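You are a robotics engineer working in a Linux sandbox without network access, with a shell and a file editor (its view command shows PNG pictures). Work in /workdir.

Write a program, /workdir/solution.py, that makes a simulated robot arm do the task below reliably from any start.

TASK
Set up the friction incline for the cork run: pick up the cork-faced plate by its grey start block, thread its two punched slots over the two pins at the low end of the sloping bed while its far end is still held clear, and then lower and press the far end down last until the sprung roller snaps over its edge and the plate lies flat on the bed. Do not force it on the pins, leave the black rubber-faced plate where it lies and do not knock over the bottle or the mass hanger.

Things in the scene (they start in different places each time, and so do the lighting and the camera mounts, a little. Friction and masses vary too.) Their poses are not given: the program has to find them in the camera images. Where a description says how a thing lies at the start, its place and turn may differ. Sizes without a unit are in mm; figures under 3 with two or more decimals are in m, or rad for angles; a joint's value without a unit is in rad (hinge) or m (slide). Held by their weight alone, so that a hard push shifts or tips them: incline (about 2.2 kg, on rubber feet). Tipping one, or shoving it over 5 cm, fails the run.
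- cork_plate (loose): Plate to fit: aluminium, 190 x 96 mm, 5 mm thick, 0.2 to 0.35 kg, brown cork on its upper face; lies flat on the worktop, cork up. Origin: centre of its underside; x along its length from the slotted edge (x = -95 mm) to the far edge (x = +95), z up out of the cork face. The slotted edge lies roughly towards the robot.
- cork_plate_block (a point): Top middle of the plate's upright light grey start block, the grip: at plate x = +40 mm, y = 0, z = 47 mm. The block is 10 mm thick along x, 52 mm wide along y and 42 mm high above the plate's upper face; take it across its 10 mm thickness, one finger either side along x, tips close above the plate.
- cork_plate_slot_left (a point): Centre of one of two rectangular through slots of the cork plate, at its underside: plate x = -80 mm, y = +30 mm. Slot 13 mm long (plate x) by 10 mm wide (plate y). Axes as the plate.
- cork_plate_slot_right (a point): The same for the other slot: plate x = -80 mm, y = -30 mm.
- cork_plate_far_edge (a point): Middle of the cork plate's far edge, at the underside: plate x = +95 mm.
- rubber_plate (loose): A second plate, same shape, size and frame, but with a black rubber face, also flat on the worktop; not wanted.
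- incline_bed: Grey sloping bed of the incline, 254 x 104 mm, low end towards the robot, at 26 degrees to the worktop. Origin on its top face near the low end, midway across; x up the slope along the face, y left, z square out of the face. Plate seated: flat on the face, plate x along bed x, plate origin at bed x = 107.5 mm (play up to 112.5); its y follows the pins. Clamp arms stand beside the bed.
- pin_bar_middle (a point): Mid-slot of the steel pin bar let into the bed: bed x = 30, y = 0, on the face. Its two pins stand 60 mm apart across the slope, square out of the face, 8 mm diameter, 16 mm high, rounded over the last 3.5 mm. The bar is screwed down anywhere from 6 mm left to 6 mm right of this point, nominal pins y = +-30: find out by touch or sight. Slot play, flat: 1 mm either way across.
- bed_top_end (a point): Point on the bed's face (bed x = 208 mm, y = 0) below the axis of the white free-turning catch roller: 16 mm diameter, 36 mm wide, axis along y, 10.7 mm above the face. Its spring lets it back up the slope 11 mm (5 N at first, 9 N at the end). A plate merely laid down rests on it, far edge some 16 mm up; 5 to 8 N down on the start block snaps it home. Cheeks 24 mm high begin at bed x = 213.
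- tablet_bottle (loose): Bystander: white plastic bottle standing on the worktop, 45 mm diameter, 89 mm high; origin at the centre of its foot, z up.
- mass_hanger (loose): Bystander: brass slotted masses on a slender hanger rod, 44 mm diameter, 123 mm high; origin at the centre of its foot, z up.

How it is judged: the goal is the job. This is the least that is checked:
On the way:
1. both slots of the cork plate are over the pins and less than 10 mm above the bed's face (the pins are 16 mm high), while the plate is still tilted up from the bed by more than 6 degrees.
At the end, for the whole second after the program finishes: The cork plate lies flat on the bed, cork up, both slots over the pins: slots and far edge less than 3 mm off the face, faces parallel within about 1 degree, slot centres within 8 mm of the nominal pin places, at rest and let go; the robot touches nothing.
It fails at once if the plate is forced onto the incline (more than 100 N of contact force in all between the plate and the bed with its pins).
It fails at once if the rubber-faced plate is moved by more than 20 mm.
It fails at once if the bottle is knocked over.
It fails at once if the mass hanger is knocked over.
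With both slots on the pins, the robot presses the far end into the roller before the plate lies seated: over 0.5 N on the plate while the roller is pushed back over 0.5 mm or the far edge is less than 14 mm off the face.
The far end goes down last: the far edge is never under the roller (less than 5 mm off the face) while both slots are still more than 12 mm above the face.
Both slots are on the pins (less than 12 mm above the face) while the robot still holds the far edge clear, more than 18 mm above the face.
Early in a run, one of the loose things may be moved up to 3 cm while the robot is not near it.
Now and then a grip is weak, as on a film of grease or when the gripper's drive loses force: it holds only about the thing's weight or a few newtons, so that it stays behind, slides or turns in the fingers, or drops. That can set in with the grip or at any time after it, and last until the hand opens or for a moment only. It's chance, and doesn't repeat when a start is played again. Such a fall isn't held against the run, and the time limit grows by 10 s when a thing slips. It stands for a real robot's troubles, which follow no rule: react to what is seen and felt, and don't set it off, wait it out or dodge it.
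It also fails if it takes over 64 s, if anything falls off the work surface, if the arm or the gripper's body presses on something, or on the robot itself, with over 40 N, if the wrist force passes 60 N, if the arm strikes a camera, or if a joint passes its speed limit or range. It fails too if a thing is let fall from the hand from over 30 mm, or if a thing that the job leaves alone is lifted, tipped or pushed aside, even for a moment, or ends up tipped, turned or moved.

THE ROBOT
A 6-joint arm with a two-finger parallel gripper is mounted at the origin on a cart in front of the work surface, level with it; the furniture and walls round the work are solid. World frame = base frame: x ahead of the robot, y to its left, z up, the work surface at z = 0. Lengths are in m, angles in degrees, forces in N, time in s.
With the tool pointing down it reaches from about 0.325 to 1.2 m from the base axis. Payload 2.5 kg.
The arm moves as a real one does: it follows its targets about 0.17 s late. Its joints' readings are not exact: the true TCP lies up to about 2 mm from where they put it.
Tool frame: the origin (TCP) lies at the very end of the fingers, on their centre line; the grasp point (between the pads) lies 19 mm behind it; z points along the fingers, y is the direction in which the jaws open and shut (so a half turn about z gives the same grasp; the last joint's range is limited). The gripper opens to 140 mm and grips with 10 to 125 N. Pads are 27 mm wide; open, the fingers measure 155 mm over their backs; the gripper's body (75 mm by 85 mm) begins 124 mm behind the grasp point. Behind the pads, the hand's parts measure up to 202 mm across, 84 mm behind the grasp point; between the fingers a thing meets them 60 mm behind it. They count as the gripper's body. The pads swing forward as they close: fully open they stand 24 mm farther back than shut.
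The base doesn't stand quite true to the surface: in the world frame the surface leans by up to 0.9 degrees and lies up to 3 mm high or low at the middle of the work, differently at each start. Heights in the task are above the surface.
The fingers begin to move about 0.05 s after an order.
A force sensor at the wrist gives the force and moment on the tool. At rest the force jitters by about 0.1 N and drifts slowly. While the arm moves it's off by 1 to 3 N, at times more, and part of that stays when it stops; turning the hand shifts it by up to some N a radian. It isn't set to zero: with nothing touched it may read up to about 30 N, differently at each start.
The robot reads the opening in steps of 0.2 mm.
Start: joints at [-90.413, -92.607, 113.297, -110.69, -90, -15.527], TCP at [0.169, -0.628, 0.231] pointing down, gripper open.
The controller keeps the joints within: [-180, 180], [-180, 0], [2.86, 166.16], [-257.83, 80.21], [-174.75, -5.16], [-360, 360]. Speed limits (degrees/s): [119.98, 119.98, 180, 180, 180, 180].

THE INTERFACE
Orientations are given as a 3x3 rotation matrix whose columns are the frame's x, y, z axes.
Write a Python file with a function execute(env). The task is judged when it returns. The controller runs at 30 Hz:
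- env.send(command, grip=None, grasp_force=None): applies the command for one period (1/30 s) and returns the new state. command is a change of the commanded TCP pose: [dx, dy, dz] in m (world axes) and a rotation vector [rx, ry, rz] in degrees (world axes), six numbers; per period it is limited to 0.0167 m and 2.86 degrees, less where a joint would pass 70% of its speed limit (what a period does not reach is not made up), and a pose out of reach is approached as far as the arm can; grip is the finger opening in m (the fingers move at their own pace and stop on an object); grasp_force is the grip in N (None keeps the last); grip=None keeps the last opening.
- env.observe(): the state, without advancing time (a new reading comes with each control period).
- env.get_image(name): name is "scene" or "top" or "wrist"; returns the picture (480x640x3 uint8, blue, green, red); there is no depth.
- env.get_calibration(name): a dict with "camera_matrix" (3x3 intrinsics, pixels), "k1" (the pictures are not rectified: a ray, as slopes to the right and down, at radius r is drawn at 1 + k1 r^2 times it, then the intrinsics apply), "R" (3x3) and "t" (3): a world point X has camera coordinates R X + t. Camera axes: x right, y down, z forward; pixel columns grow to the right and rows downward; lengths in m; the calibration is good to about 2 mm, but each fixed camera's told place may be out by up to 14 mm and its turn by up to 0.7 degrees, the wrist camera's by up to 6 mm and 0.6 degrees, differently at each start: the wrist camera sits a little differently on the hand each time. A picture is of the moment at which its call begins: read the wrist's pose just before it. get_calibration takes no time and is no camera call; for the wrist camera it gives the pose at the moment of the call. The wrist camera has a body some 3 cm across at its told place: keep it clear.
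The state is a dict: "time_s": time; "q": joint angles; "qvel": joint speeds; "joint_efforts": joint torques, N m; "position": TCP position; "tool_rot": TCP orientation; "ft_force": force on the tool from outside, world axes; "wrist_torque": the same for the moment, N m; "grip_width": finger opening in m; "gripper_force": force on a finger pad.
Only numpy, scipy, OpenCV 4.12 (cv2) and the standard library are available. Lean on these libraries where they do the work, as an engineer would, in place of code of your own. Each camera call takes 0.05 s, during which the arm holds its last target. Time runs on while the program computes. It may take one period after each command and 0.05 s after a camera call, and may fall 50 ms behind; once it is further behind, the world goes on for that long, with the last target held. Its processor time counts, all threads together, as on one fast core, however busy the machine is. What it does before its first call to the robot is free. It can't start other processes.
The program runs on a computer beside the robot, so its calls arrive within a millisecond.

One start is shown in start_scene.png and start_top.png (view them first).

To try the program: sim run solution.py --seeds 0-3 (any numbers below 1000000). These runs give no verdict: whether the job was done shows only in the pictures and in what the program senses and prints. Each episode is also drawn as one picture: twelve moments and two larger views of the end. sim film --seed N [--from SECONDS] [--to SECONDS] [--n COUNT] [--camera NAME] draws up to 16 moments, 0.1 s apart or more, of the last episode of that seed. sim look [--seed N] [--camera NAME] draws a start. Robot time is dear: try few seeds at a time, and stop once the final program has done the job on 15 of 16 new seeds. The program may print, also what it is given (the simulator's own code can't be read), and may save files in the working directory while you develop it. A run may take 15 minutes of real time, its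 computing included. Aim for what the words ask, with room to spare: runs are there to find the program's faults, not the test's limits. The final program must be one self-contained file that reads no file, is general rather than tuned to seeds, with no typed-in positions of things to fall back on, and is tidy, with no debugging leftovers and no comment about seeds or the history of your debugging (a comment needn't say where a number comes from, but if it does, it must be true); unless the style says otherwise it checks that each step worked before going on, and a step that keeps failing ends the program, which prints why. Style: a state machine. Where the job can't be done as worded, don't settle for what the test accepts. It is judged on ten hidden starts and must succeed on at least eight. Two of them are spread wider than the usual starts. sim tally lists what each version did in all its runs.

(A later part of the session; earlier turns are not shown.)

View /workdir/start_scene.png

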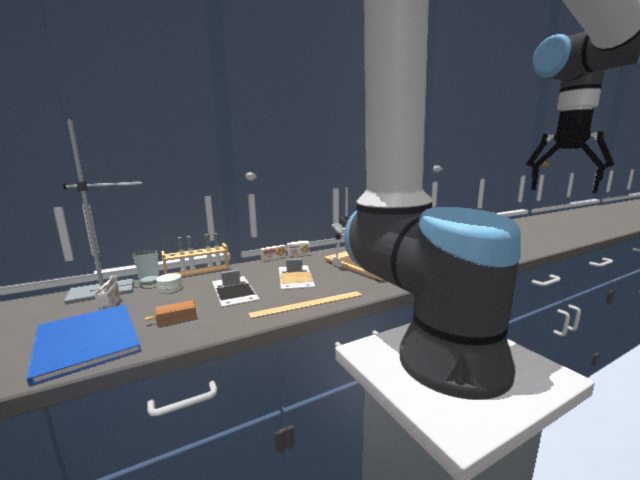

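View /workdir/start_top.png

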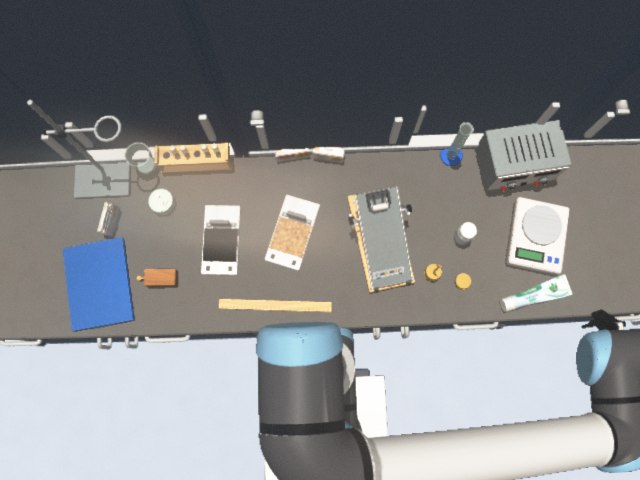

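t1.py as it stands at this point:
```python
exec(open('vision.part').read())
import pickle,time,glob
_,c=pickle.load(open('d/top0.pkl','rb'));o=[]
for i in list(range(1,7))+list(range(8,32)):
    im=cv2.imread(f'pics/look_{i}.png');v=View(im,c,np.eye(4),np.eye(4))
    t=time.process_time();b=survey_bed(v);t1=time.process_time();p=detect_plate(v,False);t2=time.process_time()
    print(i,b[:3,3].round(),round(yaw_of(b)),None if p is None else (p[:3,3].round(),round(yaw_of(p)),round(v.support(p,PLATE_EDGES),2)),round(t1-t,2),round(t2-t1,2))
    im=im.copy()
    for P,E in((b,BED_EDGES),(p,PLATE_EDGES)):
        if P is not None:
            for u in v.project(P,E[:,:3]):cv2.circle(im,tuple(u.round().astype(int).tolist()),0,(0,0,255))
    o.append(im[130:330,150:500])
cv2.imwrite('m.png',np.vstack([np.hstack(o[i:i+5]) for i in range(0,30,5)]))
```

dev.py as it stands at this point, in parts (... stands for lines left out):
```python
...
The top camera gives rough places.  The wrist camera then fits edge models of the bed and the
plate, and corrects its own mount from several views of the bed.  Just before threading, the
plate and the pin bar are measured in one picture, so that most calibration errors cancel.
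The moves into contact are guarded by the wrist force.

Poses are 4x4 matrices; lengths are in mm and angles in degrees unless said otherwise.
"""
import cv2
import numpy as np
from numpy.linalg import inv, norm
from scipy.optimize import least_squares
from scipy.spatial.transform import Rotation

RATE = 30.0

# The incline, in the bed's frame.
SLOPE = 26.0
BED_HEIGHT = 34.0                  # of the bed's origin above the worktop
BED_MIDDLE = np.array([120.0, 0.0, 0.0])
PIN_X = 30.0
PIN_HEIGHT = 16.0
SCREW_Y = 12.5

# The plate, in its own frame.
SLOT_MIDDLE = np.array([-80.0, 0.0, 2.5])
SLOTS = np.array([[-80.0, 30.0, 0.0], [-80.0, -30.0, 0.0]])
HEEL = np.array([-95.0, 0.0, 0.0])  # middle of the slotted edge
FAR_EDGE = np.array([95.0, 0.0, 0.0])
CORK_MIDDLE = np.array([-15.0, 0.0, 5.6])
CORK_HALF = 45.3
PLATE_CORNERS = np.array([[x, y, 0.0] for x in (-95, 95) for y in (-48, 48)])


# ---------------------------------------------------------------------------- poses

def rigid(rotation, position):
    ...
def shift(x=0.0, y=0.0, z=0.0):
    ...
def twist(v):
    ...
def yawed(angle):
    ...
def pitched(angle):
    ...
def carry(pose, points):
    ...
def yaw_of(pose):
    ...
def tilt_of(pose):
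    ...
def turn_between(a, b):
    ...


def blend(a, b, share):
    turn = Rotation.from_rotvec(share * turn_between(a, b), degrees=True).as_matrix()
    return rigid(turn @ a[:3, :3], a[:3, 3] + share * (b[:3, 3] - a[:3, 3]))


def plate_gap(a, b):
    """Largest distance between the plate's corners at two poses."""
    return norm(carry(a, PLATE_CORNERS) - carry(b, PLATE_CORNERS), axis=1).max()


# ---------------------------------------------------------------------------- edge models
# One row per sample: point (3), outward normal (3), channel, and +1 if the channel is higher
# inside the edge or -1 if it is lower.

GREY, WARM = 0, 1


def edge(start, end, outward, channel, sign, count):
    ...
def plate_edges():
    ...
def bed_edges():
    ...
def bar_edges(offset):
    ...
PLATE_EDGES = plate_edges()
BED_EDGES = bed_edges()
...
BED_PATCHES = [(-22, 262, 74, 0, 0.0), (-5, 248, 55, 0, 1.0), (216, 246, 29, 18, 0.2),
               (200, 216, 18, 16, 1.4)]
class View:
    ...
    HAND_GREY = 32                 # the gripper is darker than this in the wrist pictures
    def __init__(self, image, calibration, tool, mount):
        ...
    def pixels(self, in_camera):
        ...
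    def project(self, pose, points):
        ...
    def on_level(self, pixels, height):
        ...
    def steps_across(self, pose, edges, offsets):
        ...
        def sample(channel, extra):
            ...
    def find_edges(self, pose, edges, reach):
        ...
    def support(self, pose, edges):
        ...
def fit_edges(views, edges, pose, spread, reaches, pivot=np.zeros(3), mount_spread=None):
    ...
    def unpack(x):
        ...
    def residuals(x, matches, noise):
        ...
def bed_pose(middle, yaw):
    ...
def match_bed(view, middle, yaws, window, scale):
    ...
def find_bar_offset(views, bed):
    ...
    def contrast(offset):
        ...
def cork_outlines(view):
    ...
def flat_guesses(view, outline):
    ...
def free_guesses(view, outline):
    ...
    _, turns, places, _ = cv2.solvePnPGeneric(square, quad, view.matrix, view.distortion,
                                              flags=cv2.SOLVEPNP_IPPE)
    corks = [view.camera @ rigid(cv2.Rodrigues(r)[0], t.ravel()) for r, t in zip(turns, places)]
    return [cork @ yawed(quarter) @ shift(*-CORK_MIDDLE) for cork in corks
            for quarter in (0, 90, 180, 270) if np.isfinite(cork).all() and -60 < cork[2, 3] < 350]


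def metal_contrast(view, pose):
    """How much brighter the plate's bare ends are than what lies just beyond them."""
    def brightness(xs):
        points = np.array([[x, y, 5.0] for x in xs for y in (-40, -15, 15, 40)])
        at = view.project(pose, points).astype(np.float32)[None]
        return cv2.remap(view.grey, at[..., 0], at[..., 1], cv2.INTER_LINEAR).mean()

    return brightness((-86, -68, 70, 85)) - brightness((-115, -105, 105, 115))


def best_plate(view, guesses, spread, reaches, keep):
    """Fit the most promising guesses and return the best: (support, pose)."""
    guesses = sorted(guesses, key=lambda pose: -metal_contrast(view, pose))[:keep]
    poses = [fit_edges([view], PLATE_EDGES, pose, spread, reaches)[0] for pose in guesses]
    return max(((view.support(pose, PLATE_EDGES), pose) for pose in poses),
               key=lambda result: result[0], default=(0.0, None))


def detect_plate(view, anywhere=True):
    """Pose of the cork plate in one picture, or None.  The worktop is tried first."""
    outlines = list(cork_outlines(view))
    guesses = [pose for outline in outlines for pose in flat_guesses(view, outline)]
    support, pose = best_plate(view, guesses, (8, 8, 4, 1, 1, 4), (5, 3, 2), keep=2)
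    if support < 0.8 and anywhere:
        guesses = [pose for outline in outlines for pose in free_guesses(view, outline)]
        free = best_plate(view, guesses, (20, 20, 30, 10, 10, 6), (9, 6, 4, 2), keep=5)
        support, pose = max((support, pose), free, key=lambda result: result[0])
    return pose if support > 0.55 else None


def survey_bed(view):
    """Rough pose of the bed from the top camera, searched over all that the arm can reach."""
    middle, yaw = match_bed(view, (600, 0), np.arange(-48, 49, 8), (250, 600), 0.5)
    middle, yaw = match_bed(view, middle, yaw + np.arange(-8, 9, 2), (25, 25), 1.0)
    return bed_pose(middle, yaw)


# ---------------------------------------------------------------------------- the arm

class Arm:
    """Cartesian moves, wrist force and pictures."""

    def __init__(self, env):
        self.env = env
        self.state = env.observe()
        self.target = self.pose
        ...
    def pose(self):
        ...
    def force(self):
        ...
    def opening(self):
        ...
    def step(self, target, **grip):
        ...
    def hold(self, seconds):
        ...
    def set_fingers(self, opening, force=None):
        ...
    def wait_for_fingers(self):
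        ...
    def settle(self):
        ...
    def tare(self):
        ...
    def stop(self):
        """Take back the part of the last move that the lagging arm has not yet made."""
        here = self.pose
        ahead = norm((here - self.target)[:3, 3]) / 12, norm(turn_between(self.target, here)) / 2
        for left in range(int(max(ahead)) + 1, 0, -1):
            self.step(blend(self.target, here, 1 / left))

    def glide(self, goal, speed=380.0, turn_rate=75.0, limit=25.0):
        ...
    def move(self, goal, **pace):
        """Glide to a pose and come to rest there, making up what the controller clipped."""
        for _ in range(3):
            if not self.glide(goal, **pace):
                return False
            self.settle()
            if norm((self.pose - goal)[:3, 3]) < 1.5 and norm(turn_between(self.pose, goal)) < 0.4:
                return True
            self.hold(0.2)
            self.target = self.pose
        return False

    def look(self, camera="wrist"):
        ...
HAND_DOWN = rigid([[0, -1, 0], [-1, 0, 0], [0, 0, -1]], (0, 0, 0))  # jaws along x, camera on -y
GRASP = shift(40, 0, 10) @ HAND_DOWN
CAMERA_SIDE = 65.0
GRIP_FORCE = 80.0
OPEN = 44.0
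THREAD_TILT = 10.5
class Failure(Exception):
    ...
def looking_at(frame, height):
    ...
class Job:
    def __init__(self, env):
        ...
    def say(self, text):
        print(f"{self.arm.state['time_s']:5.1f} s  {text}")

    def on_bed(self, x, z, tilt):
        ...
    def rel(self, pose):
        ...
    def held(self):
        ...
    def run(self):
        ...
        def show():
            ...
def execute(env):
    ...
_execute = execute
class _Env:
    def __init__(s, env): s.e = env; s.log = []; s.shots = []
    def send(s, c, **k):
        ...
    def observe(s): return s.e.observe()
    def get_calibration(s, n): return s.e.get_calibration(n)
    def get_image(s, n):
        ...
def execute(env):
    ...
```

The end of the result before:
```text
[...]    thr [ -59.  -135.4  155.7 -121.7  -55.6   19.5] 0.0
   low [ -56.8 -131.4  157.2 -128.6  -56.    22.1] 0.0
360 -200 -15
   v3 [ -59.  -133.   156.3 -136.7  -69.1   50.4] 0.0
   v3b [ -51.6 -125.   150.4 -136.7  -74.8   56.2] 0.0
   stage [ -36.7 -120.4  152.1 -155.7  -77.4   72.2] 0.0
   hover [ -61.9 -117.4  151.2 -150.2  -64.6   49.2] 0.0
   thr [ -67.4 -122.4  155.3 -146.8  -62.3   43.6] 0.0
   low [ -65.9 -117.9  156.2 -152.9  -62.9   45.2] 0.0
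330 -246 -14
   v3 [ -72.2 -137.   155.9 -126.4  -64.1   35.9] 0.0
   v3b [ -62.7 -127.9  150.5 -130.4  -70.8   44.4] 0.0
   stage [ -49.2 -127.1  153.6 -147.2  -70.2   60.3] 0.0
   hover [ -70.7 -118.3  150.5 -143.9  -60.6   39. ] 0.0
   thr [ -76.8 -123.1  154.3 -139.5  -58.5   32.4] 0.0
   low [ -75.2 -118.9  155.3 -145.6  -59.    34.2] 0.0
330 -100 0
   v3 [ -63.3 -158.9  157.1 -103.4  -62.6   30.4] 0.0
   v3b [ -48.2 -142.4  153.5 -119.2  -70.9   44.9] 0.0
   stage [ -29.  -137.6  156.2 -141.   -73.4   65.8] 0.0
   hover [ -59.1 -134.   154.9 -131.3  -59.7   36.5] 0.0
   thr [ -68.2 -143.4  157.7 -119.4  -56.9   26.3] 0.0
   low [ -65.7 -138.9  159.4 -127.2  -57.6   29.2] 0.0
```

```bash
cd /workdir; python3 - <<'E'
v=open('vision.part').read()
a=v.index('def metal_contrast');b=v.index('def detect_plate')
v=v[:a]+'''def likeness(view, pose):
    """Quick score of a guess: bright bare ends and a cork patch, each against its surroundings."""
    def mean(channel, xs, ys):
        at = view.project(pose, np.array([[x, y, 5.0] for x in xs for y in ys]))[None]
        return cv2.remap(channel, at.astype(np.float32), None, cv2.INTER_LINEAR).mean()

    across = (-40, -15, 15, 40)
    return (mean(view.grey, (-88, -68, 70, 88), across) - mean(view.grey, (-112, -103, 103, 112), across)
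            + mean(view.warm, (-54, -30, 0, 22), across) - mean(view.warm, (-67, 50), across) / 2
            - mean(view.warm, (-50, -15, 20), (-53, 53)) / 2)


def best_plate(view, guesses, spread, reaches, keep):
    """Fit the most promising guesses and return the best: (support, pose)."""
    guesses = sorted(guesses, key=lambda pose: -likeness(view, pose))[:keep]
    poses = [fit_edges([view], PLATE_EDGES, pose, spread, reaches)[0] for pose in guesses]
    return max(((view.support(pose, PLATE_EDGES), pose) for pose in poses),
               key=lambda result: result[0], default=(0.0, None))


def track_plate(view, expected):
    """Pose of the held plate, even if it has slid or turned between the pads, or None."""
    support, pose = best_plate(view, [expected], (4, 4, 4, 2, 2, 2), (6, 3, 2), keep=1)
    if support < 0.8:
        guesses = [expected @ shift(*BLOCK) @ twist((0, y, z, roll, pitch, 0)) @ shift(*-BLOCK)
                   for y in (-8, 0, 8) for z in (6, -3, -12, -21, -30)
                   for roll in (-30, -15, 0, 15, 30) for pitch in (0, -10)]
        moved = best_plate(view, guesses, (8, 8, 10, 10, 8, 3), (12, 7, 4, 2), keep=3)
        support, pose = max((support, pose), moved, key=lambda result: result[0])
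    return pose if support > 0.55 else None


'''+v[b:]
v=v.replace('''CORK_MIDDLE = np''','''BLOCK = np.array([40.0, 0.0, 28.0])  # middle of the part of the block that the pads hold
CORK_MIDDLE = np''')
a=v.index('def plate_gap');b=v.index('# ---------------------------------------------------------------------------- edge models')
v=v[:a]+'''def path(a, b, speed, turn_rate):
    """Poses from a to b, one per control period, at a steady pace."""
    seconds = max(norm((b - a)[:3, 3]) / speed, norm(turn_between(a, b)) / turn_rate)
    return [blend(a, b, share) for share in np.linspace(0, 1, int(seconds * RATE) + 2)[1:]]


def displacement(a, b):
    """How far the plate's block has moved and turned between two poses of the plate."""
    return norm(carry(a, BLOCK) - carry(b, BLOCK)), norm(turn_between(a, b))


'''+v[b:]
open('vision.part','w').write(v)
E
cat > control.part <<'E'

# ---------------------------------------------------------------------------- the arm

class Arm:
    """Cartesian moves, wrist force and pictures."""

    def __init__(self, env):
        self.env = env
        self.state = env.observe()
        self.target = self.pose
        self.mount = np.eye(4)     # true wrist camera in the frame of the told one
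        self.zero = np.array(self.state["ft_force"], float)
        self.gripping = False

    @property
    def pose(self):
        return rigid(self.state["tool_rot"], 1000 * np.asarray(self.state["position"]))

    @property
    def force(self):
        return self.state["ft_force"] - self.zero

    @property
    def opening(self):
        return 1000 * self.state["grip_width"]

    @property
    def dropped(self):
        return self.gripping and self.opening < 3.0

    def step(self, target, **grip):
        command = np.r_[(target - self.target)[:3, 3] / 1000, turn_between(self.target, target)]
        self.state = self.env.send(command, **grip)
        self.target = target

    def hold(self, seconds):
        for _ in range(round(seconds * RATE)):
            self.step(self.target)

    def wait_for_fingers(self):
        self.hold(0.2)
        for _ in range(20):
            before = self.opening
            self.hold(0.1)
            if abs(self.opening - before) < 0.3:
                return

    def open(self, wait=True):
        self.gripping = False
        self.step(self.target, grip=OPENING / 1000)
        if wait:
            self.wait_for_fingers()

    def close(self):
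        self.step(self.target, grip=0.0, grasp_force=GRIP_FORCE)
        self.wait_for_fingers()
        self.gripping = True

    def settle(self):
        self.hold(0.2)
        for _ in range(20):
            if np.abs(self.state["qvel"]).max() < 0.6:
                return
            self.step(self.target)

    def tare(self):
        readings = []
        for _ in range(4):
            self.step(self.target)
            readings.append(self.state["ft_force"])
        self.zero = np.mean(readings, axis=0)

    def stop(self):
        """Take back the part of the last move that the lagging arm has not yet made."""
        for target in path(self.target, self.pose, 360, 60):
            self.step(target)

    def follow(self, targets, halt):
        """Step through the targets.  Stops and returns False if halt() or the hand empties."""
        for target in targets:
            self.step(target)
            if halt():
                self.stop()
                return False
            if self.dropped:
                return False
        return True

    def feel(self, targets, halt):
        """Like follow, but keeps watch until the arm has caught up with the last target."""
        return self.follow(targets + targets[-1:] * 6, halt)

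    def glide(self, goal, speed=380.0, turn_rate=75.0, limit=20.0):
        """Smooth move with these peak speeds, halted by a change of force above the limit."""
        start, resting = self.target, self.force
        seconds = 1.5 * max(norm((goal - start)[:3, 3]) / speed,
                            norm(turn_between(start, goal)) / turn_rate, 0.2)
        shares = np.linspace(0, 1, int(seconds * RATE) + 2)[1:]
        return self.follow((blend(start, goal, u * u * (3 - 2 * u)) for u in shares),
                           lambda: norm(self.force - resting) > limit)

    def move(self, goal, **pace):
        """Glide to a pose and come to rest there, making up what the controller clipped."""
        for _ in range(3):
            free = self.glide(goal, **pace)
            self.settle()
            if not free:
                return False
            if not self.near(goal):
                self.hold(0.3)
            if self.near(goal):
                return True
            self.target = self.pose
        return False

    def near(self, goal):
        return norm((self.pose - goal)[:3, 3]) < 1.5 and norm(turn_between(self.pose, goal)) < 0.4

    def look(self, camera="wrist"):
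        self.state = self.env.observe()
        calibration = self.env.get_calibration(camera)
        mount = self.mount if camera == "wrist" else np.eye(4)
        return View(self.env.get_image(camera), calibration, self.pose, mount)


# ---------------------------------------------------------------------------- the job

HAND_DOWN = rigid([[0, -1, 0], [-1, 0, 0], [0, 0, -1]], (0, 0, 0))  # jaws along x, camera on -y
GRASP = shift(BLOCK[0], 0, 10) @ HAND_DOWN   # tool in the plate's frame, tips 5 mm above its face


class Failure(Exception):
    """The job cannot go on."""


class Grip(Enum):
    FIRM = "is firm"
    SHIFTED = "has shifted"        # moved in the fingers, but still well between the pads
    POOR = "is poor"
    GONE = "is lost"


class Job:
    """State machine: each state is a method that returns the next one, or None when done.

    survey > measure_bed > find_plate > grasp > lift > carry_over > align > thread > press >
    release > verify.  A slip or a drop leads through set_down or let_go back to find_plate.
    """

    def __init__(self, env):
        self.arm = Arm(env)
        self.setbacks = Counter()
        self.bed = None            # pose of the bed
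        self.bar = 0.0             # offset of the pin bar across the bed
        self.aim = np.zeros(2)     # correction of the pins' place, learnt by touch
        self.plate = None          # last known pose of the plate
        self.home = None           # where the plate lay on the worktop
        self.rest = None           # where to put the plate if the grip fails
        self.in_hand = None        # pose of the plate in the tool's frame
        self.view = None           # picture of the last grip check

    def run(self):
        state = self.survey
        try:
            while state is not None:
                self.say(state.__name__)
                state = state()
        except Failure as failure:
            self.say(f"FAILED: {failure}")
            self.arm.settle()

    # ------------------------------------------------------------------------ helpers

    def say(self, text):
        print(f"{self.arm.state['time_s']:5.1f} s  {text}")

    def retry(self, reason, state):
        self.setbacks[reason] += 1
        if self.setbacks[reason] >= MAX_TRIES:
            raise Failure(f"{reason}, {MAX_TRIES} times")
        self.say(f"setback: {reason}")
        return state

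    def over_bed(self, x, z):
        """Plate at the threading tilt, in line with the pins, its slots at bed x and height z."""
        place = shift(x + self.aim[0], self.bar + self.aim[1], z + SLOT_MIDDLE[2])
        return self.bed @ place @ pitched(THREAD_TILT) @ shift(*-SLOT_MIDDLE)

    def in_bed(self, points):
        """Points of the plate in the bed's frame."""
        return carry(inv(self.bed) @ self.plate, points)

    def on_pins(self, height):
        slots = self.in_bed(SLOTS)
        pins = SLOTS[:, :2] * (0, 1) + (PIN_X, self.bar)
        return np.all(np.abs(slots[:, :2] - pins) < (5, 3)) and np.all(slots[:, 2] < height)

    def seated(self):
        return self.on_pins(SEATED_GAP) and self.in_bed(FAR_EDGE)[2] < SEATED_GAP

    def bed_force(self):
        return self.arm.force @ self.bed[:3, :3]

    def move_plate(self, pose, **pace):
        return self.arm.move(pose @ inv(self.in_hand), **pace)

    def check_grip(self):
        """Measure the plate in the hand, and say how it has fared since the last check."""
        self.view = self.arm.look()
        self.plate = self.view.tool @ self.in_hand
        if self.arm.dropped:
            return Grip.GONE
        seen = track_plate(self.view, self.plate)
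        if seen is None:
            return Grip.POOR
        moved, turned = displacement(self.plate, seen)
        self.plate, self.in_hand = seen, inv(self.view.tool) @ seen
        off, askew = displacement(self.in_hand, inv(GRASP))
        if off > 24 or askew > 20:
            return Grip.POOR
        return Grip.SHIFTED if moved > 2 or turned > 2.5 else Grip.FIRM

    def regrip(self, grip):
        return self.retry(f"the grip {grip.value}", self.let_go if grip is Grip.GONE else self.set_down)

    def refit_bed(self, view):
        """Update the bed from the picture in which the plate was just measured."""
        edges = np.vstack([BED_EDGES, bar_edges(self.bar)])
        bed, _ = fit_edges([view], edges, self.bed, (1.5, 1.5, 0.7, 0.1, 0.1, 0.3), (4, 2),
                           np.array([PIN_X, 0.0, 0.0]))
        if view.support(bed, edges) < 0.4:
            return False
        self.bed = bed
        return True

    def staging(self):
        """Plate beside the incline, high enough to pass over the clamp arm."""
        return self.over_bed(HOVER_X, HOVER_Z) @ shift(0, BESIDE_BED, 20)

    def above(self, pose):
        """Plate at carrying height over a place on the worktop, clear of the incline's side."""
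        outward = max(0.0, BESIDE_BED - carry(inv(self.bed), pose[:3, 3])[1])
        return shift(*self.bed[:2, 1] * outward, CARRY_HEIGHT) @ pose

    def at_incline(self):
        return self.in_bed(np.zeros(3))[1] < 95

    def raise_over_incline(self):
        """Raise the plate until all of it is above the pins and the clamp arms."""
        rise = max(0.0, 40 - self.in_bed(PLATE_CORNERS)[:, 2].min()) / self.bed[2, 2]
        return self.move_plate(shift(z=rise) @ self.plate, speed=200)

    # ------------------------------------------------------------------------ states

    def survey(self):
        view = self.arm.look("top")
        self.arm.open(wait=False)
        self.plate = detect_plate(view, anywhere=False)
        if self.plate is None:
            self.arm.hold(0.5)
            return self.retry("the top camera does not show the cork plate", self.survey)
        self.bed = survey_bed(view)
        return self.measure_bed

    def measure_bed(self):
        """Three views from different angles give the bed, the pin bar and the camera's mount."""
        def look_from(frame):
            if not self.arm.move(frame @ HAND_DOWN):
                raise Failure("the arm cannot reach a viewpoint over the incline")
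            return self.arm.look()

        def level(bed):
            return shift(*carry(bed, BED_MIDDLE)) @ yawed(yaw_of(bed))

        spread = (10, 10, 10, 1, 1, 3)
        views = [look_from(level(self.bed) @ shift(-20) @ yawed(65) @ shift(0, 65, 140))]
        bed = bed_pose(*match_bed(views[0], carry(self.bed, BED_MIDDLE),
                                  yaw_of(self.bed) + np.array([-3, 0, 3]), (60, 60), 0.5))
        bed, _ = fit_edges(views, BED_EDGES, bed, spread, (8, 5, 3), BED_MIDDLE)
        views.append(look_from(level(bed) @ shift(-40, 70, 120)))
        views.append(look_from(bed @ shift(135, 70, 75)))
        bed, mount = fit_edges(views, BED_EDGES, bed, spread, (14, 9, 5, 3, 2), BED_MIDDLE,
                               mount_spread=(4, 4, 4, 0.5, 0.5, 0.7))
        bar = find_bar_offset(views, bed)
        if bar is None or min(view.support(bed, BED_EDGES) for view in views) < 0.6:
            self.arm.glide(shift(z=60) @ self.arm.target)
            return self.retry("the bed and its pin bar are not recognised", self.measure_bed)
        self.bed, self.bar, self.arm.mount = bed, bar, mount
        self.say(f"the pin bar is {bar:+.1f} mm off the middle")
        return self.find_plate

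    def find_plate(self):
        """Look where the plate was last known to be, and then round about."""
        arm = self.arm
        arm.glide(shift(z=max(0.0, LOOK_HEIGHT - arm.target[2, 3])) @ arm.target)
        heading = yawed(np.clip(yaw_of(self.plate), -35, 35))
        for x, y in ((-30, 40), (-60, -80), (-60, 170)):
            place = shift(self.plate[0, 3] + x, self.plate[1, 3] + y, LOOK_HEIGHT)
            arm.move(place @ heading @ HAND_DOWN)
            self.view = arm.look()
            plate = detect_plate(self.view)
            if plate is not None:
                self.plate = plate
                return self.grasp
        return self.retry("the cork plate is not to be seen cork up", self.find_plate)

    def grasp(self):
        arm = self.arm
        if tilt_of(self.plate) > 50:
            return self.retry("the plate lies too steeply to be picked up", self.find_plate)
        if not arm.move(self.plate @ shift(z=60) @ GRASP):
            return self.retry("the hand cannot get above the block", self.find_plate)
        view = arm.look()
        plate, _ = fit_edges([self.view, view], PLATE_EDGES, self.plate, (5, 5, 5, 3, 3, 2), (6, 3, 2))
        if view.support(plate, PLATE_EDGES) < 0.55:
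            return self.retry("the plate is not where it was seen", self.find_plate)
        self.plate = self.rest = plate
        if self.home is None:
            self.home = plate
        if not arm.move(plate @ GRASP, speed=110, limit=10):
            return self.retry("the fingers cannot get beside the block", self.let_go)
        arm.close()
        self.in_hand = inv(arm.pose) @ plate
        if arm.opening > 14 or self.check_grip() in (Grip.POOR, Grip.GONE):
            return self.retry("the fingers did not close on the block", self.let_go)
        return self.lift

    def lift(self):
        """A short lift shows whether the grip holds, and takes the plate off the pins if on them."""
        free = self.move_plate(self.plate @ shift(z=20), speed=80)
        grip = self.check_grip()
        if grip is not Grip.FIRM:
            return self.regrip(grip)
        if not free:
            return self.retry("the plate is caught on something", self.set_down)
        return self.carry_over

    def carry_over(self):
        if self.at_incline():
            self.rest = self.home
            self.raise_over_incline()
            return self.align
        free = self.move_plate(self.above(self.plate @ shift(z=-20)), speed=250)
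        grip = self.check_grip()
        self.rest = self.home
        if grip is not Grip.FIRM:
            return self.regrip(grip)
        free = free and self.move_plate(self.staging())
        grip = self.check_grip()
        if grip in (Grip.POOR, Grip.GONE):
            return self.regrip(grip)
        if not free:
            return self.retry("the way to the incline is blocked", self.set_down)
        return self.align

    def align(self):
        """Hover up-slope of the pins, where one picture shows both the plate and the pin bar."""
        free = self.move_plate(self.over_bed(HOVER_X, HOVER_Z), speed=300)
        grip = self.check_grip()
        if grip in (Grip.POOR, Grip.GONE):
            return self.regrip(grip)
        if not free:
            return self.retry("the plate cannot be brought over the bed", self.align)
        if not self.refit_bed(self.view):
            return self.retry("the bed is not recognised under the plate", self.align)
        return self.thread

    def thread(self):
        """Lower the tilted plate over the pins until its slotted edge touches the bed."""
        arm = self.arm
        start = self.over_bed(PIN_X, PIN_HEIGHT + 8)
        self.move_plate(start, speed=120)
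        grip = self.check_grip()
        if grip in (Grip.POOR, Grip.GONE):
            return self.regrip(grip)
        if grip is Grip.SHIFTED:
            self.move_plate(start, speed=60)
        arm.tare()
        low, bottom = self.over_bed(PIN_X, 4), self.over_bed(PIN_X, -2)
        to_tool = inv(self.in_hand)
        descent = path(start, low, 16, 10) + path(low, bottom, 8, 10)
        arm.feel([pose @ to_tool for pose in descent],
                 lambda: self.bed_force()[2] > 3 or norm(self.bed_force()[:2]) > 7)
        sideways = self.bed_force()[:2]
        arm.hold(0.1)
        grip = self.check_grip()
        if grip is Grip.GONE:
            return self.regrip(grip)
        tilt = tilt_of(inv(self.bed) @ self.plate)
        if self.on_pins(7) and tilt > 7:
            self.say(f"threaded: slots {self.in_bed(SLOTS)[:, 2].max():.1f} mm and far edge "
                     f"{self.in_bed(FAR_EDGE)[2]:.0f} mm above the face")
            return self.press
        if self.on_pins(12) and tilt <= 7:
            return self.retry("the far end sank before the plate was threaded", self.let_go)
        if grip is Grip.FIRM and norm(sideways) > 1.5:
            self.aim += sideways / norm(sideways)   # the pins' rounded tips push towards the fit
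        arm.move(shift(*self.bed[:3, 2] * 24) @ arm.target, speed=80)
        return self.retry("the slots did not go over the pins", self.align)

    def press(self):
        """Swing the far end down about the slotted edge, through the roller, onto the face."""
        arm = self.arm
        heel = self.plate @ shift(*HEEL)
        _, y, z = self.in_bed(HEEL)
        z = np.clip(z, -1.0, 1.5)
        to_tool = shift(*-HEEL) @ inv(self.in_hand)
        slack = max(0.0, inv(self.in_hand)[2, 3] - 5)   # a weak grip slides until the tips bear
        nearly = self.bed @ shift(SEATED_HEEL_X, y, z) @ pitched(1.5)
        flat = self.bed @ shift(SEATED_HEEL_X, y, z + 0.3)
        swing = path(heel, nearly, 10, 6)
        finish = path(nearly, flat, 4, 2.5) + path(flat, flat @ shift(z=-slack - 4), 4, 2.5)
        if arm.follow([pose @ to_tool for pose in swing], lambda: norm(arm.force) > 32):
            arm.feel([pose @ to_tool for pose in finish],
                     lambda: self.bed_force()[2] > PRESS_FORCE or norm(arm.force) > 32)
        arm.hold(0.1)
        if self.check_grip() is not Grip.GONE and self.seated():
            return self.release
        return self.retry("the plate did not snap home", self.let_go)

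    def release(self):
        self.withdraw()
        if self.arm.opening < OPENING - 10:
            return self.retry("the fingers do not open", self.release)
        return self.verify

    def verify(self):
        view = self.arm.look()
        plate = track_plate(view, self.plate)
        if plate is not None:
            self.plate = plate
            self.refit_bed(view)
            if self.seated():
                self.say(f"done: the plate is seated, slots {self.in_bed(SLOTS)[:, 2].max():+.1f} mm "
                         f"and far edge {self.in_bed(FAR_EDGE)[2]:+.1f} mm off the face")
                return None
        return self.retry("the plate is not seated after release", self.find_plate)

    def set_down(self):
        """Put a badly held plate down, so that it can be taken afresh."""
        arm = self.arm
        if norm((self.plate - self.rest)[:3, 3]) > 45:
            if self.at_incline():
                self.raise_over_incline()
                self.move_plate(self.staging(), speed=250)
            if not arm.dropped:
                self.move_plate(self.above(self.rest), speed=250)
            if self.check_grip() is Grip.GONE:
                return self.let_go
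            self.move_plate(self.rest @ shift(z=35), speed=150, limit=8)
            if self.check_grip() is Grip.GONE:
                return self.let_go
        if displacement(self.plate, self.rest)[0] > 4:
            start = self.rest @ shift(z=5)
            if self.move_plate(start, speed=50, limit=6):
                arm.tare()
                arm.feel([pose @ inv(self.in_hand) for pose in path(start, self.rest @ shift(z=-4), 10, 10)],
                         lambda: norm(arm.force) > 4)
        self.plate = self.rest
        return self.let_go

    def let_go(self):
        self.withdraw()
        return self.find_plate

    def withdraw(self):
        """Open the fingers and draw them back off the block."""
        self.arm.open()
        if self.arm.opening >= OPENING - 10:
            self.arm.move(self.arm.target @ shift(z=-65), speed=200)


def execute(env):
    Job(env).run()
E
python3 - <<'E'
v=open('/workdir/vision.part').read()
v=v.replace('import cv2\n','from collections import Counter\nfrom enum import Enum\n\nimport cv2\n',1)
v=v.replace('''RATE = 30.0
''','''RATE = 30.0                        # control periods per second
MAX_TRIES = 4                      # the same setback this often ends the program

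OPENING = 44.0
GRIP_FORCE = 80.0                  # N
PRESS_FORCE = 14.0                 # N; more than the roller resists with, so the bed is reached
LOOK_HEIGHT = 215.0                # of the finger tips; clears the incline with the plate on it
CARRY_HEIGHT = 90.0                # of the plate; clears the other plate's block
BESIDE_BED = 160.0                 # from the bed's middle line, clear of the clamp arm
HOVER_X, HOVER_Z = 76.0, 30.0      # of the slots over the bed, with the pin bar in sight
THREAD_TILT = 10.5                 # of the plate against the bed
SEATED_HEEL_X = 13.7               # bed x of the slotted edge, within the slots' play
SEATED_GAP = 3.0
''')
open('/workdir/vision.part','w').write(v)
E
cat >> hook.part <<'E'
_cg = Job.check_grip
def _check(self):
    g = _cg(self); d = GRASP @ self.in_hand; s = self.arm.state
    print(f"         {s['time_s']:.1f} {g.name} {d[:3,3].round(1)} {turn_between(np.eye(4), d).round(1)} sup {self.view.support(self.plate, PLATE_EDGES):.2f} w {self.arm.opening:.1f} gf {s['gripper_force']:.0f} slot {self.in_bed(SLOTS.mean(0)).round(1)} F {self.bed_force().round(1)}")
    return g
Job.check_grip = _check
E
cat > mk.sh <<'E'
cat vision.part control.part > solution.py; cat solution.py hook.part > dev.py
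E
sh mk.sh; sim run dev.py --seeds 1-4
```

```text
seed 1: ran (59.77 s, 1.1 s of it while the program computed)
  peaks (forces smoothed over 0.04 s; joint_speed as a share of its limit): {'wrist_N': 16.33, 'joint_speed': 0.6}
  printed:
      0.0 s  survey
      0.1 s  measure_bed
      6.1 s  the pin bar is -2.2 mm off the middle
      6.1 s  find_plate
      8.4 s  grasp
             11.0 FIRM [-0.3  0.   0.7] [ 0.  -0.8 -0.6] sup 0.91 w 7.6 gf 80 slot [117.  354.2 -98.1] F [ 1.4 -0.1  3.4]
     11.0 s  lift
             11.8 FIRM [-0.   0.   0.5] [ 0.2 -1.2 -0.6] sup 0.94 w 7.6 gf 80 slot [125. 354. -81.] F [-1.5 -0.1 -2.4]
     11.8 s  carry_over
             12.7 FIRM [ 0.  -0.   0.5] [ 0.2 -1.1 -0.6] sup 0.95 w 7.6 gf 80 slot [155.2 354.  -18.2] F [-1.5 -0.  -2. ]
             14.1 SHIFTED [ 1.8 -0.6  5.9] [-0.1 -2.4 -0.6] sup 0.79 w 7.6 gf 80 slot [ 73.8 157.6  53.3] F [-1.8  0.2 -2. ]
     14.1 s  align
             15.3 SHIFTED [-0.   0.1  0.9] [-0.1 -1.2 -0.6] sup 0.84 w 7.6 gf 80 slot [74.7 -1.  26.5] F [-1.7 -0.2 -2.1]
     15.3 s  thread
             16.3 FIRM [-0.1  0.1  0.3] [-0.3 -1.  -0.5] sup 0.86 w 7.6 gf 80 slot [30.4 -2.  23.7] F [-1.8  0.2 -2. ]
             18.4 FIRM [-0.6  0.2  0.9] [-0.  -0.7 -0.6] sup 0.83 w 7.6 gf 80 slot [29.6 -2.   1.9] F [0.8 0.  4. ]
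     18.4 s  threaded: slots 2.1 mm and far edge 33 mm above the face
     18.4 s  press
             20.3 FIRM [-0.4  0.7  0.8] [ 0.5 -1.2 -0.7] sup 0.83 w 7.6 gf 81 slot [28.6 -1.5 -0.9] F [-2.2  0.7 10.3]
     20.3 s  setback: the plate did not snap home
     20.3 s  let_go
     21.6 s  find_plate
     22.9 s  grasp
             25.6 FIRM [-0.4  0.7  0.6] [ 0.1 -1.2 -0.5] sup 0.85 w 7.6 gf 79 slot [27.8 -0.9 -1. ] F [-0.8  0.6 10.6]
     25.6 s  lift
             26.4 FIRM [-0.2  0.8 -0. ] [ 0.  -1.  -0.6] sup 0.90 w 7.6 gf 79 slot [27.3 -0.9 18.3] F [ 0.1 -0.1 -0.1]
     26.4 s  carry_over
     27.2 s  align
             27.9 FIRM [-0.1  0.4  0.5] [ 0.  -1.1 -0.6] sup 0.91 w 7.6 gf 79 slot [76.  -2.3 30.4] F [-0.1  0.1 -0. ]
     27.9 s  thread
             28.9 FIRM [-0.2  0.6  0.1] [-0.2 -0.9 -0.5] sup 0.84 w 7.6 gf 79 slot [30.4 -2.1 23.8] F [ 0.1 -0.   0.1]
             31.0 FIRM [-0.5  0.7  1. ] [ 0.1 -0.6 -0.6] sup 0.83 w 7.6 gf 79 slot [29.8 -2.   1.8] F [ 0.6 -0.1  3.9]
     31.0 s  threaded: slots 1.9 mm and far edge 33 mm above the face
     31.0 s  press
             33.0 FIRM [-0.3  1.   0.7] [ 0.7 -1.1 -0.7] sup 0.86 w 7.6 gf 80 slot [28.5 -1.5 -1.3] F [-2.4  0.5 10.5]
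     33.0 s  setback: the plate did not snap home
     33.0 s  let_go
     34.3 s  find_plate
     35.6 s  grasp
             38.2 FIRM [-0.3  0.7  0.5] [ 0.1 -1.  -0.5] sup 0.85 w 7.6 gf 79 slot [27.6 -0.9 -1.3] F [-1.3  0.9 11.6]
     38.2 s  lift
             39.0 FIRM [-0.2  0.8 -0.3] [-0.1 -1.  -0.5] sup 0.91 w 7.6 gf 79 slot [27.1 -0.9 17.8] F [ 0.1 -0.   0. ]
     39.0 s  carry_over
     39.8 s  align
             40.5 FIRM [-0.   0.5  0.2] [-0.2 -1.  -0.6] sup 0.89 w 7.6 gf 79 slot [76.1 -2.2 30.4] F [-0.2  0.   0.1]
     40.5 s  thread
             41.5 FIRM [-0.2  0.7  0.1] [-0.3 -1.1 -0.5] sup 0.87 w 7.6 gf 79 slot [30.4 -1.8 23.7] F [-0.2 -0.2  0.4]
             43.6 FIRM [-0.6  0.8  0.8] [ 0.  -0.7 -0.6] sup 0.85 w 7.6 gf 79 slot [29.7 -1.9  1.5] F [ 0.9 -0.1  3.9]
     43.6 s  threaded: slots 1.7 mm and far edge 32 mm above the face
     43.6 s  press
             45.5 FIRM [-0.3  1.2  0.5] [ 0.6 -1.  -0.7] sup 0.84 w 7.6 gf 80 slot [28.6 -1.6 -1.2] F [-2.4  0.1  9.7]
     45.5 s  setback: the plate did not snap home
     45.5 s  let_go
     46.8 s  find_plate
     48.1 s  grasp
             50.8 FIRM [-0.3  0.7  0.2] [ 0.  -0.8 -0.6] sup 0.83 w 7.6 gf 79 slot [27.7 -0.9 -1.2] F [-1.2  0.9 11.4]
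     50.8 s  lift
             51.6 FIRM [-0.2  0.8 -0. ] [ 0.1 -1.1 -0.5] sup 0.91 w 7.6 gf 79 slot [27.2 -0.8 17.9] F [ 0.1 -0.2 -0.2]
     51.6 s  carry_over
     52.4 s  align
             53.1 FIRM [-0.1  0.4  0.4] [-0.1 -1.2 -0.6] sup 0.87 w 7.6 gf 79 slot [76.1 -2.3 30.2] F [-0.1  0.  -0.2]
     53.1 s  thread
             54.1 FIRM [-0.1  0.7  0.1] [-0.1 -0.9 -0.5] sup 0.89 w 7.6 gf 79 slot [30.5 -1.8 24. ] F [-0.1 -0.1 -0.1]
             56.2 FIRM [-0.5  0.8  0.9] [ 0.1 -0.7 -0.6] sup 0.85 w 7.6 gf 79 slot [29.7 -2.   1.8] F [0.7 0.2 4.2]
     56.2 s  threaded: slots 1.9 mm and far edge 33 mm above the face
     56.2 s  press
             58.1 FIRM [-0.4  1.   0.5] [ 0.5 -0.9 -0.7] sup 0.83 w 7.6 gf 80 slot [28.5 -1.7 -1.1] F [-2.1  0.3  9.6]
     58.1 s  FAILED: the plate did not snap home, 4 times
    tag af4a max q3 150.2 end 58.35
seed 2: ran (23.39 s, 0.54 s of it while the program computed)
  peaks (forces smoothed over 0.04 s; joint_speed as a share of its limit): {'wrist_N': 23.71, 'joint_speed': 0.51}
  printed:
      0.0 s  survey
      0.1 s  measure_bed
      6.1 s  the pin bar is +1.0 mm off the middle
      6.1 s  find_plate
      8.5 s  grasp
             11.1 FIRM [ 0.4 -0.1 -0. ] [-0.1 -0.4 -0.4] sup 0.92 w 7.6 gf 80 slot [-105.3  374.5   11.4] F [ 1.7 -0.6  4. ]
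     11.1 s  lift
             11.9 FIRM [ 0.5 -0.1 -0.2] [-0.1 -0.7 -0.4] sup 0.90 w 7.6 gf 79 slot [-97.  374.4  28.5] F [-0.8 -0.3 -2. ]
     11.9 s  carry_over
             12.7 FIRM [ 0.5  0.  -0.2] [-0.2 -0.7 -0.4] sup 0.92 w 7.6 gf 79 slot [-65.9 375.6  90.8] F [-0.9 -0.1 -2. ]
             14.4 FIRM [ 0.5 -0.1 -0.1] [-0.  -0.5 -0.4] sup 0.95 w 7.6 gf 79 slot [ 72.3 160.9  49.9] F [-1.2 -0.3 -1.8]
     14.4 s  align
             15.6 FIRM [0.3 0.  0.2] [ 0.1 -1.1 -0.5] sup 0.94 w 7.6 gf 79 slot [76.1  1.6 29.4] F [-1.2 -0.3 -1.5]
     15.6 s  thread
             16.5 FIRM [0.3 0.1 0. ] [-0.  -1.  -0.4] sup 0.97 w 7.6 gf 79 slot [30.5  1.1 24. ] F [-1.1 -0.5 -1.9]
             18.6 FIRM [-0.   0.2  0.8] [ 0.1 -0.4 -0.5] sup 0.83 w 7.6 gf 80 slot [29.8  1.1  2.3] F [1.1 0.2 4.2]
     18.6 s  threaded: slots 2.3 mm and far edge 32 mm above the face
     18.6 s  press
             20.7 FIRM [0.  0.4 0.7] [ 0.5 -0.8 -0.5] sup 0.79 w 7.6 gf 81 slot [27.9  1.2 -0.5] F [-5.3 -1.5 14.4]
     20.7 s  release
     22.0 s  verify
     22.0 s  done: the plate is seated, slots +0.1 mm and far edge +2.2 mm off the face
    tag af4a max q3 152.9 end 22.0417
seed 3: ran (22.11 s, 0.56 s of it while the program computed)
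  peaks (forces smoothed over 0.04 s; joint_speed as a share of its limit): {'wrist_N': 15.67, 'joint_speed': 0.48}
  printed:
      0.0 s  survey
      0.1 s  measure_bed
      5.8 s  the pin bar is -4.9 mm off the middle
      5.8 s  find_plate
      7.6 s  grasp
             10.2 FIRM [-0.1  0.  -0.6] [-0.3 -0.7 -0.5] sup 0.87 w 7.6 gf 80 slot [-30.6 248.8 -27. ] F [ 1.7 -0.   3.8]
     10.2 s  lift
             10.9 FIRM [ 0.1  0.  -0.5] [-0.2 -1.1 -0.5] sup 0.83 w 7.6 gf 79 slot [-22.3 248.7  -9.6] F [-1.2 -0.1 -2.2]
     10.9 s  carry_over
             11.8 FIRM [ 0.1  0.1 -0.7] [-0.1 -0.7 -0.4] sup 0.67 w 7.6 gf 79 slot [ 10.3 249.6  52.4] F [-1.3 -0.1 -2.5]
             13.2 FIRM [ 0.1  0.1 -0.4] [-0.2 -1.  -0.5] sup 0.89 w 7.6 gf 79 slot [ 72.3 155.5  49.4] F [-1.1 -0.1 -2.3]
     13.2 s  align
             14.4 FIRM [ 0.   0.2 -0.4] [-0.2 -1.1 -0.5] sup 0.88 w 7.6 gf 79 slot [76.  -4.2 29.8] F [-1.2 -0.3 -2.1]
     14.4 s  thread
             15.3 FIRM [-0.1  0.2 -0.5] [-0.2 -1.1 -0.5] sup 0.92 w 7.6 gf 79 slot [30.4 -4.6 23.9] F [-1.1 -0.  -2.1]
             17.4 FIRM [-0.5  0.4  0.3] [-0.2 -0.5 -0.6] sup 0.88 w 7.6 gf 79 slot [29.6 -4.5  2.5] F [0.7 0.2 4.7]
     17.4 s  threaded: slots 2.5 mm and far edge 33 mm above the face
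     17.4 s  press
             19.5 FIRM [-0.4  0.7 -0.1] [-0.1 -0.8 -0.5] sup 0.85 w 7.6 gf 80 slot [28.3 -4.4 -0.3] F [-1.5  0.5  8.5]
     19.5 s  release
     20.8 s  verify
     20.8 s  done: the plate is seated, slots -0.1 mm and far edge +0.9 mm off the face
    tag af4a max q3 147.5 end 20.7583
seed 4: ran (22.92 s, 0.61 s of it while the program computed)
  peaks (forces smoothed over 0.04 s; joint_speed as a share of its limit): {'wrist_N': 20.1, 'joint_speed': 0.44}
  printed:
      0.0 s  survey
      0.1 s  measure_bed
      5.6 s  the pin bar is +1.4 mm off the middle
      5.6 s  find_plate
      7.7 s  grasp
             10.3 FIRM [ 0.3  0.1 -0.4] [-0.  -0.5 -0.4] sup 0.85 w 7.6 gf 80 slot [-63.  276.5  -8.8] F [ 1.8 -0.2  3.9]
     10.3 s  lift
             11.1 FIRM [ 0.6  0.  -1. ] [-0.2 -0.1 -0.4] sup 0.88 w 7.6 gf 79 slot [-54.3 276.3   8.8] F [-1.1  0.2 -2.3]
     11.1 s  carry_over
             12.0 FIRM [ 0.4  0.  -0.5] [-0.1 -0.8 -0.4] sup 0.84 w 7.6 gf 79 slot [-24.6 275.7  71.3] F [-1.   0.  -2.2]
             13.3 FIRM [ 0.4  0.1 -0.3] [ 0.  -0.8 -0.4] sup 0.90 w 7.6 gf 79 slot [ 72.2 161.6  49.8] F [-2.   0.6 -2.5]
     13.3 s  align
             14.6 FIRM [ 0.3  0.2 -1. ] [-0.  -0.4 -0.5] sup 0.87 w 7.6 gf 79 slot [76.1  2.  29.8] F [-1.8  0.3 -2.7]
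     14.6 s  thread
             15.5 FIRM [ 0.3  0.3 -0.8] [-0.1 -0.4 -0.3] sup 0.84 w 7.6 gf 79 slot [30.4  1.5 24. ] F [-1.8  0.2 -2.9]
             17.6 FIRM [ 0.2  0.4 -0.7] [ 0.3  1.  -0.6] sup 0.81 w 7.6 gf 79 slot [30.   1.8  3. ] F [1.1 0.1 4.2]
     17.6 s  threaded: slots 3.3 mm and far edge 31 mm above the face
     17.6 s  press
             20.2 SHIFTED [-1.7  0.7 -2.5] [ 0.1  1.  -0.3] sup 0.76 w 7.6 gf 79 slot [26.1  1.8 -2.2] F [-4.9  1.2 19.1]
     20.2 s  release
     21.5 s  verify
     21.5 s  done: the plate is seated, slots -0.6 mm and far edge +1.1 mm off the face
    tag af4a max q3 150.6 end 21.4917
seed 1 drawn, picture: /workdir/pics/film_7_1.png
seed 2 drawn, picture: /workdir/pics/film_7_2.png
seed 3 drawn, picture: /workdir/pics/film_7_3.png
seed 4 drawn, picture: /workdir/pics/film_7_4.png
4 run
```

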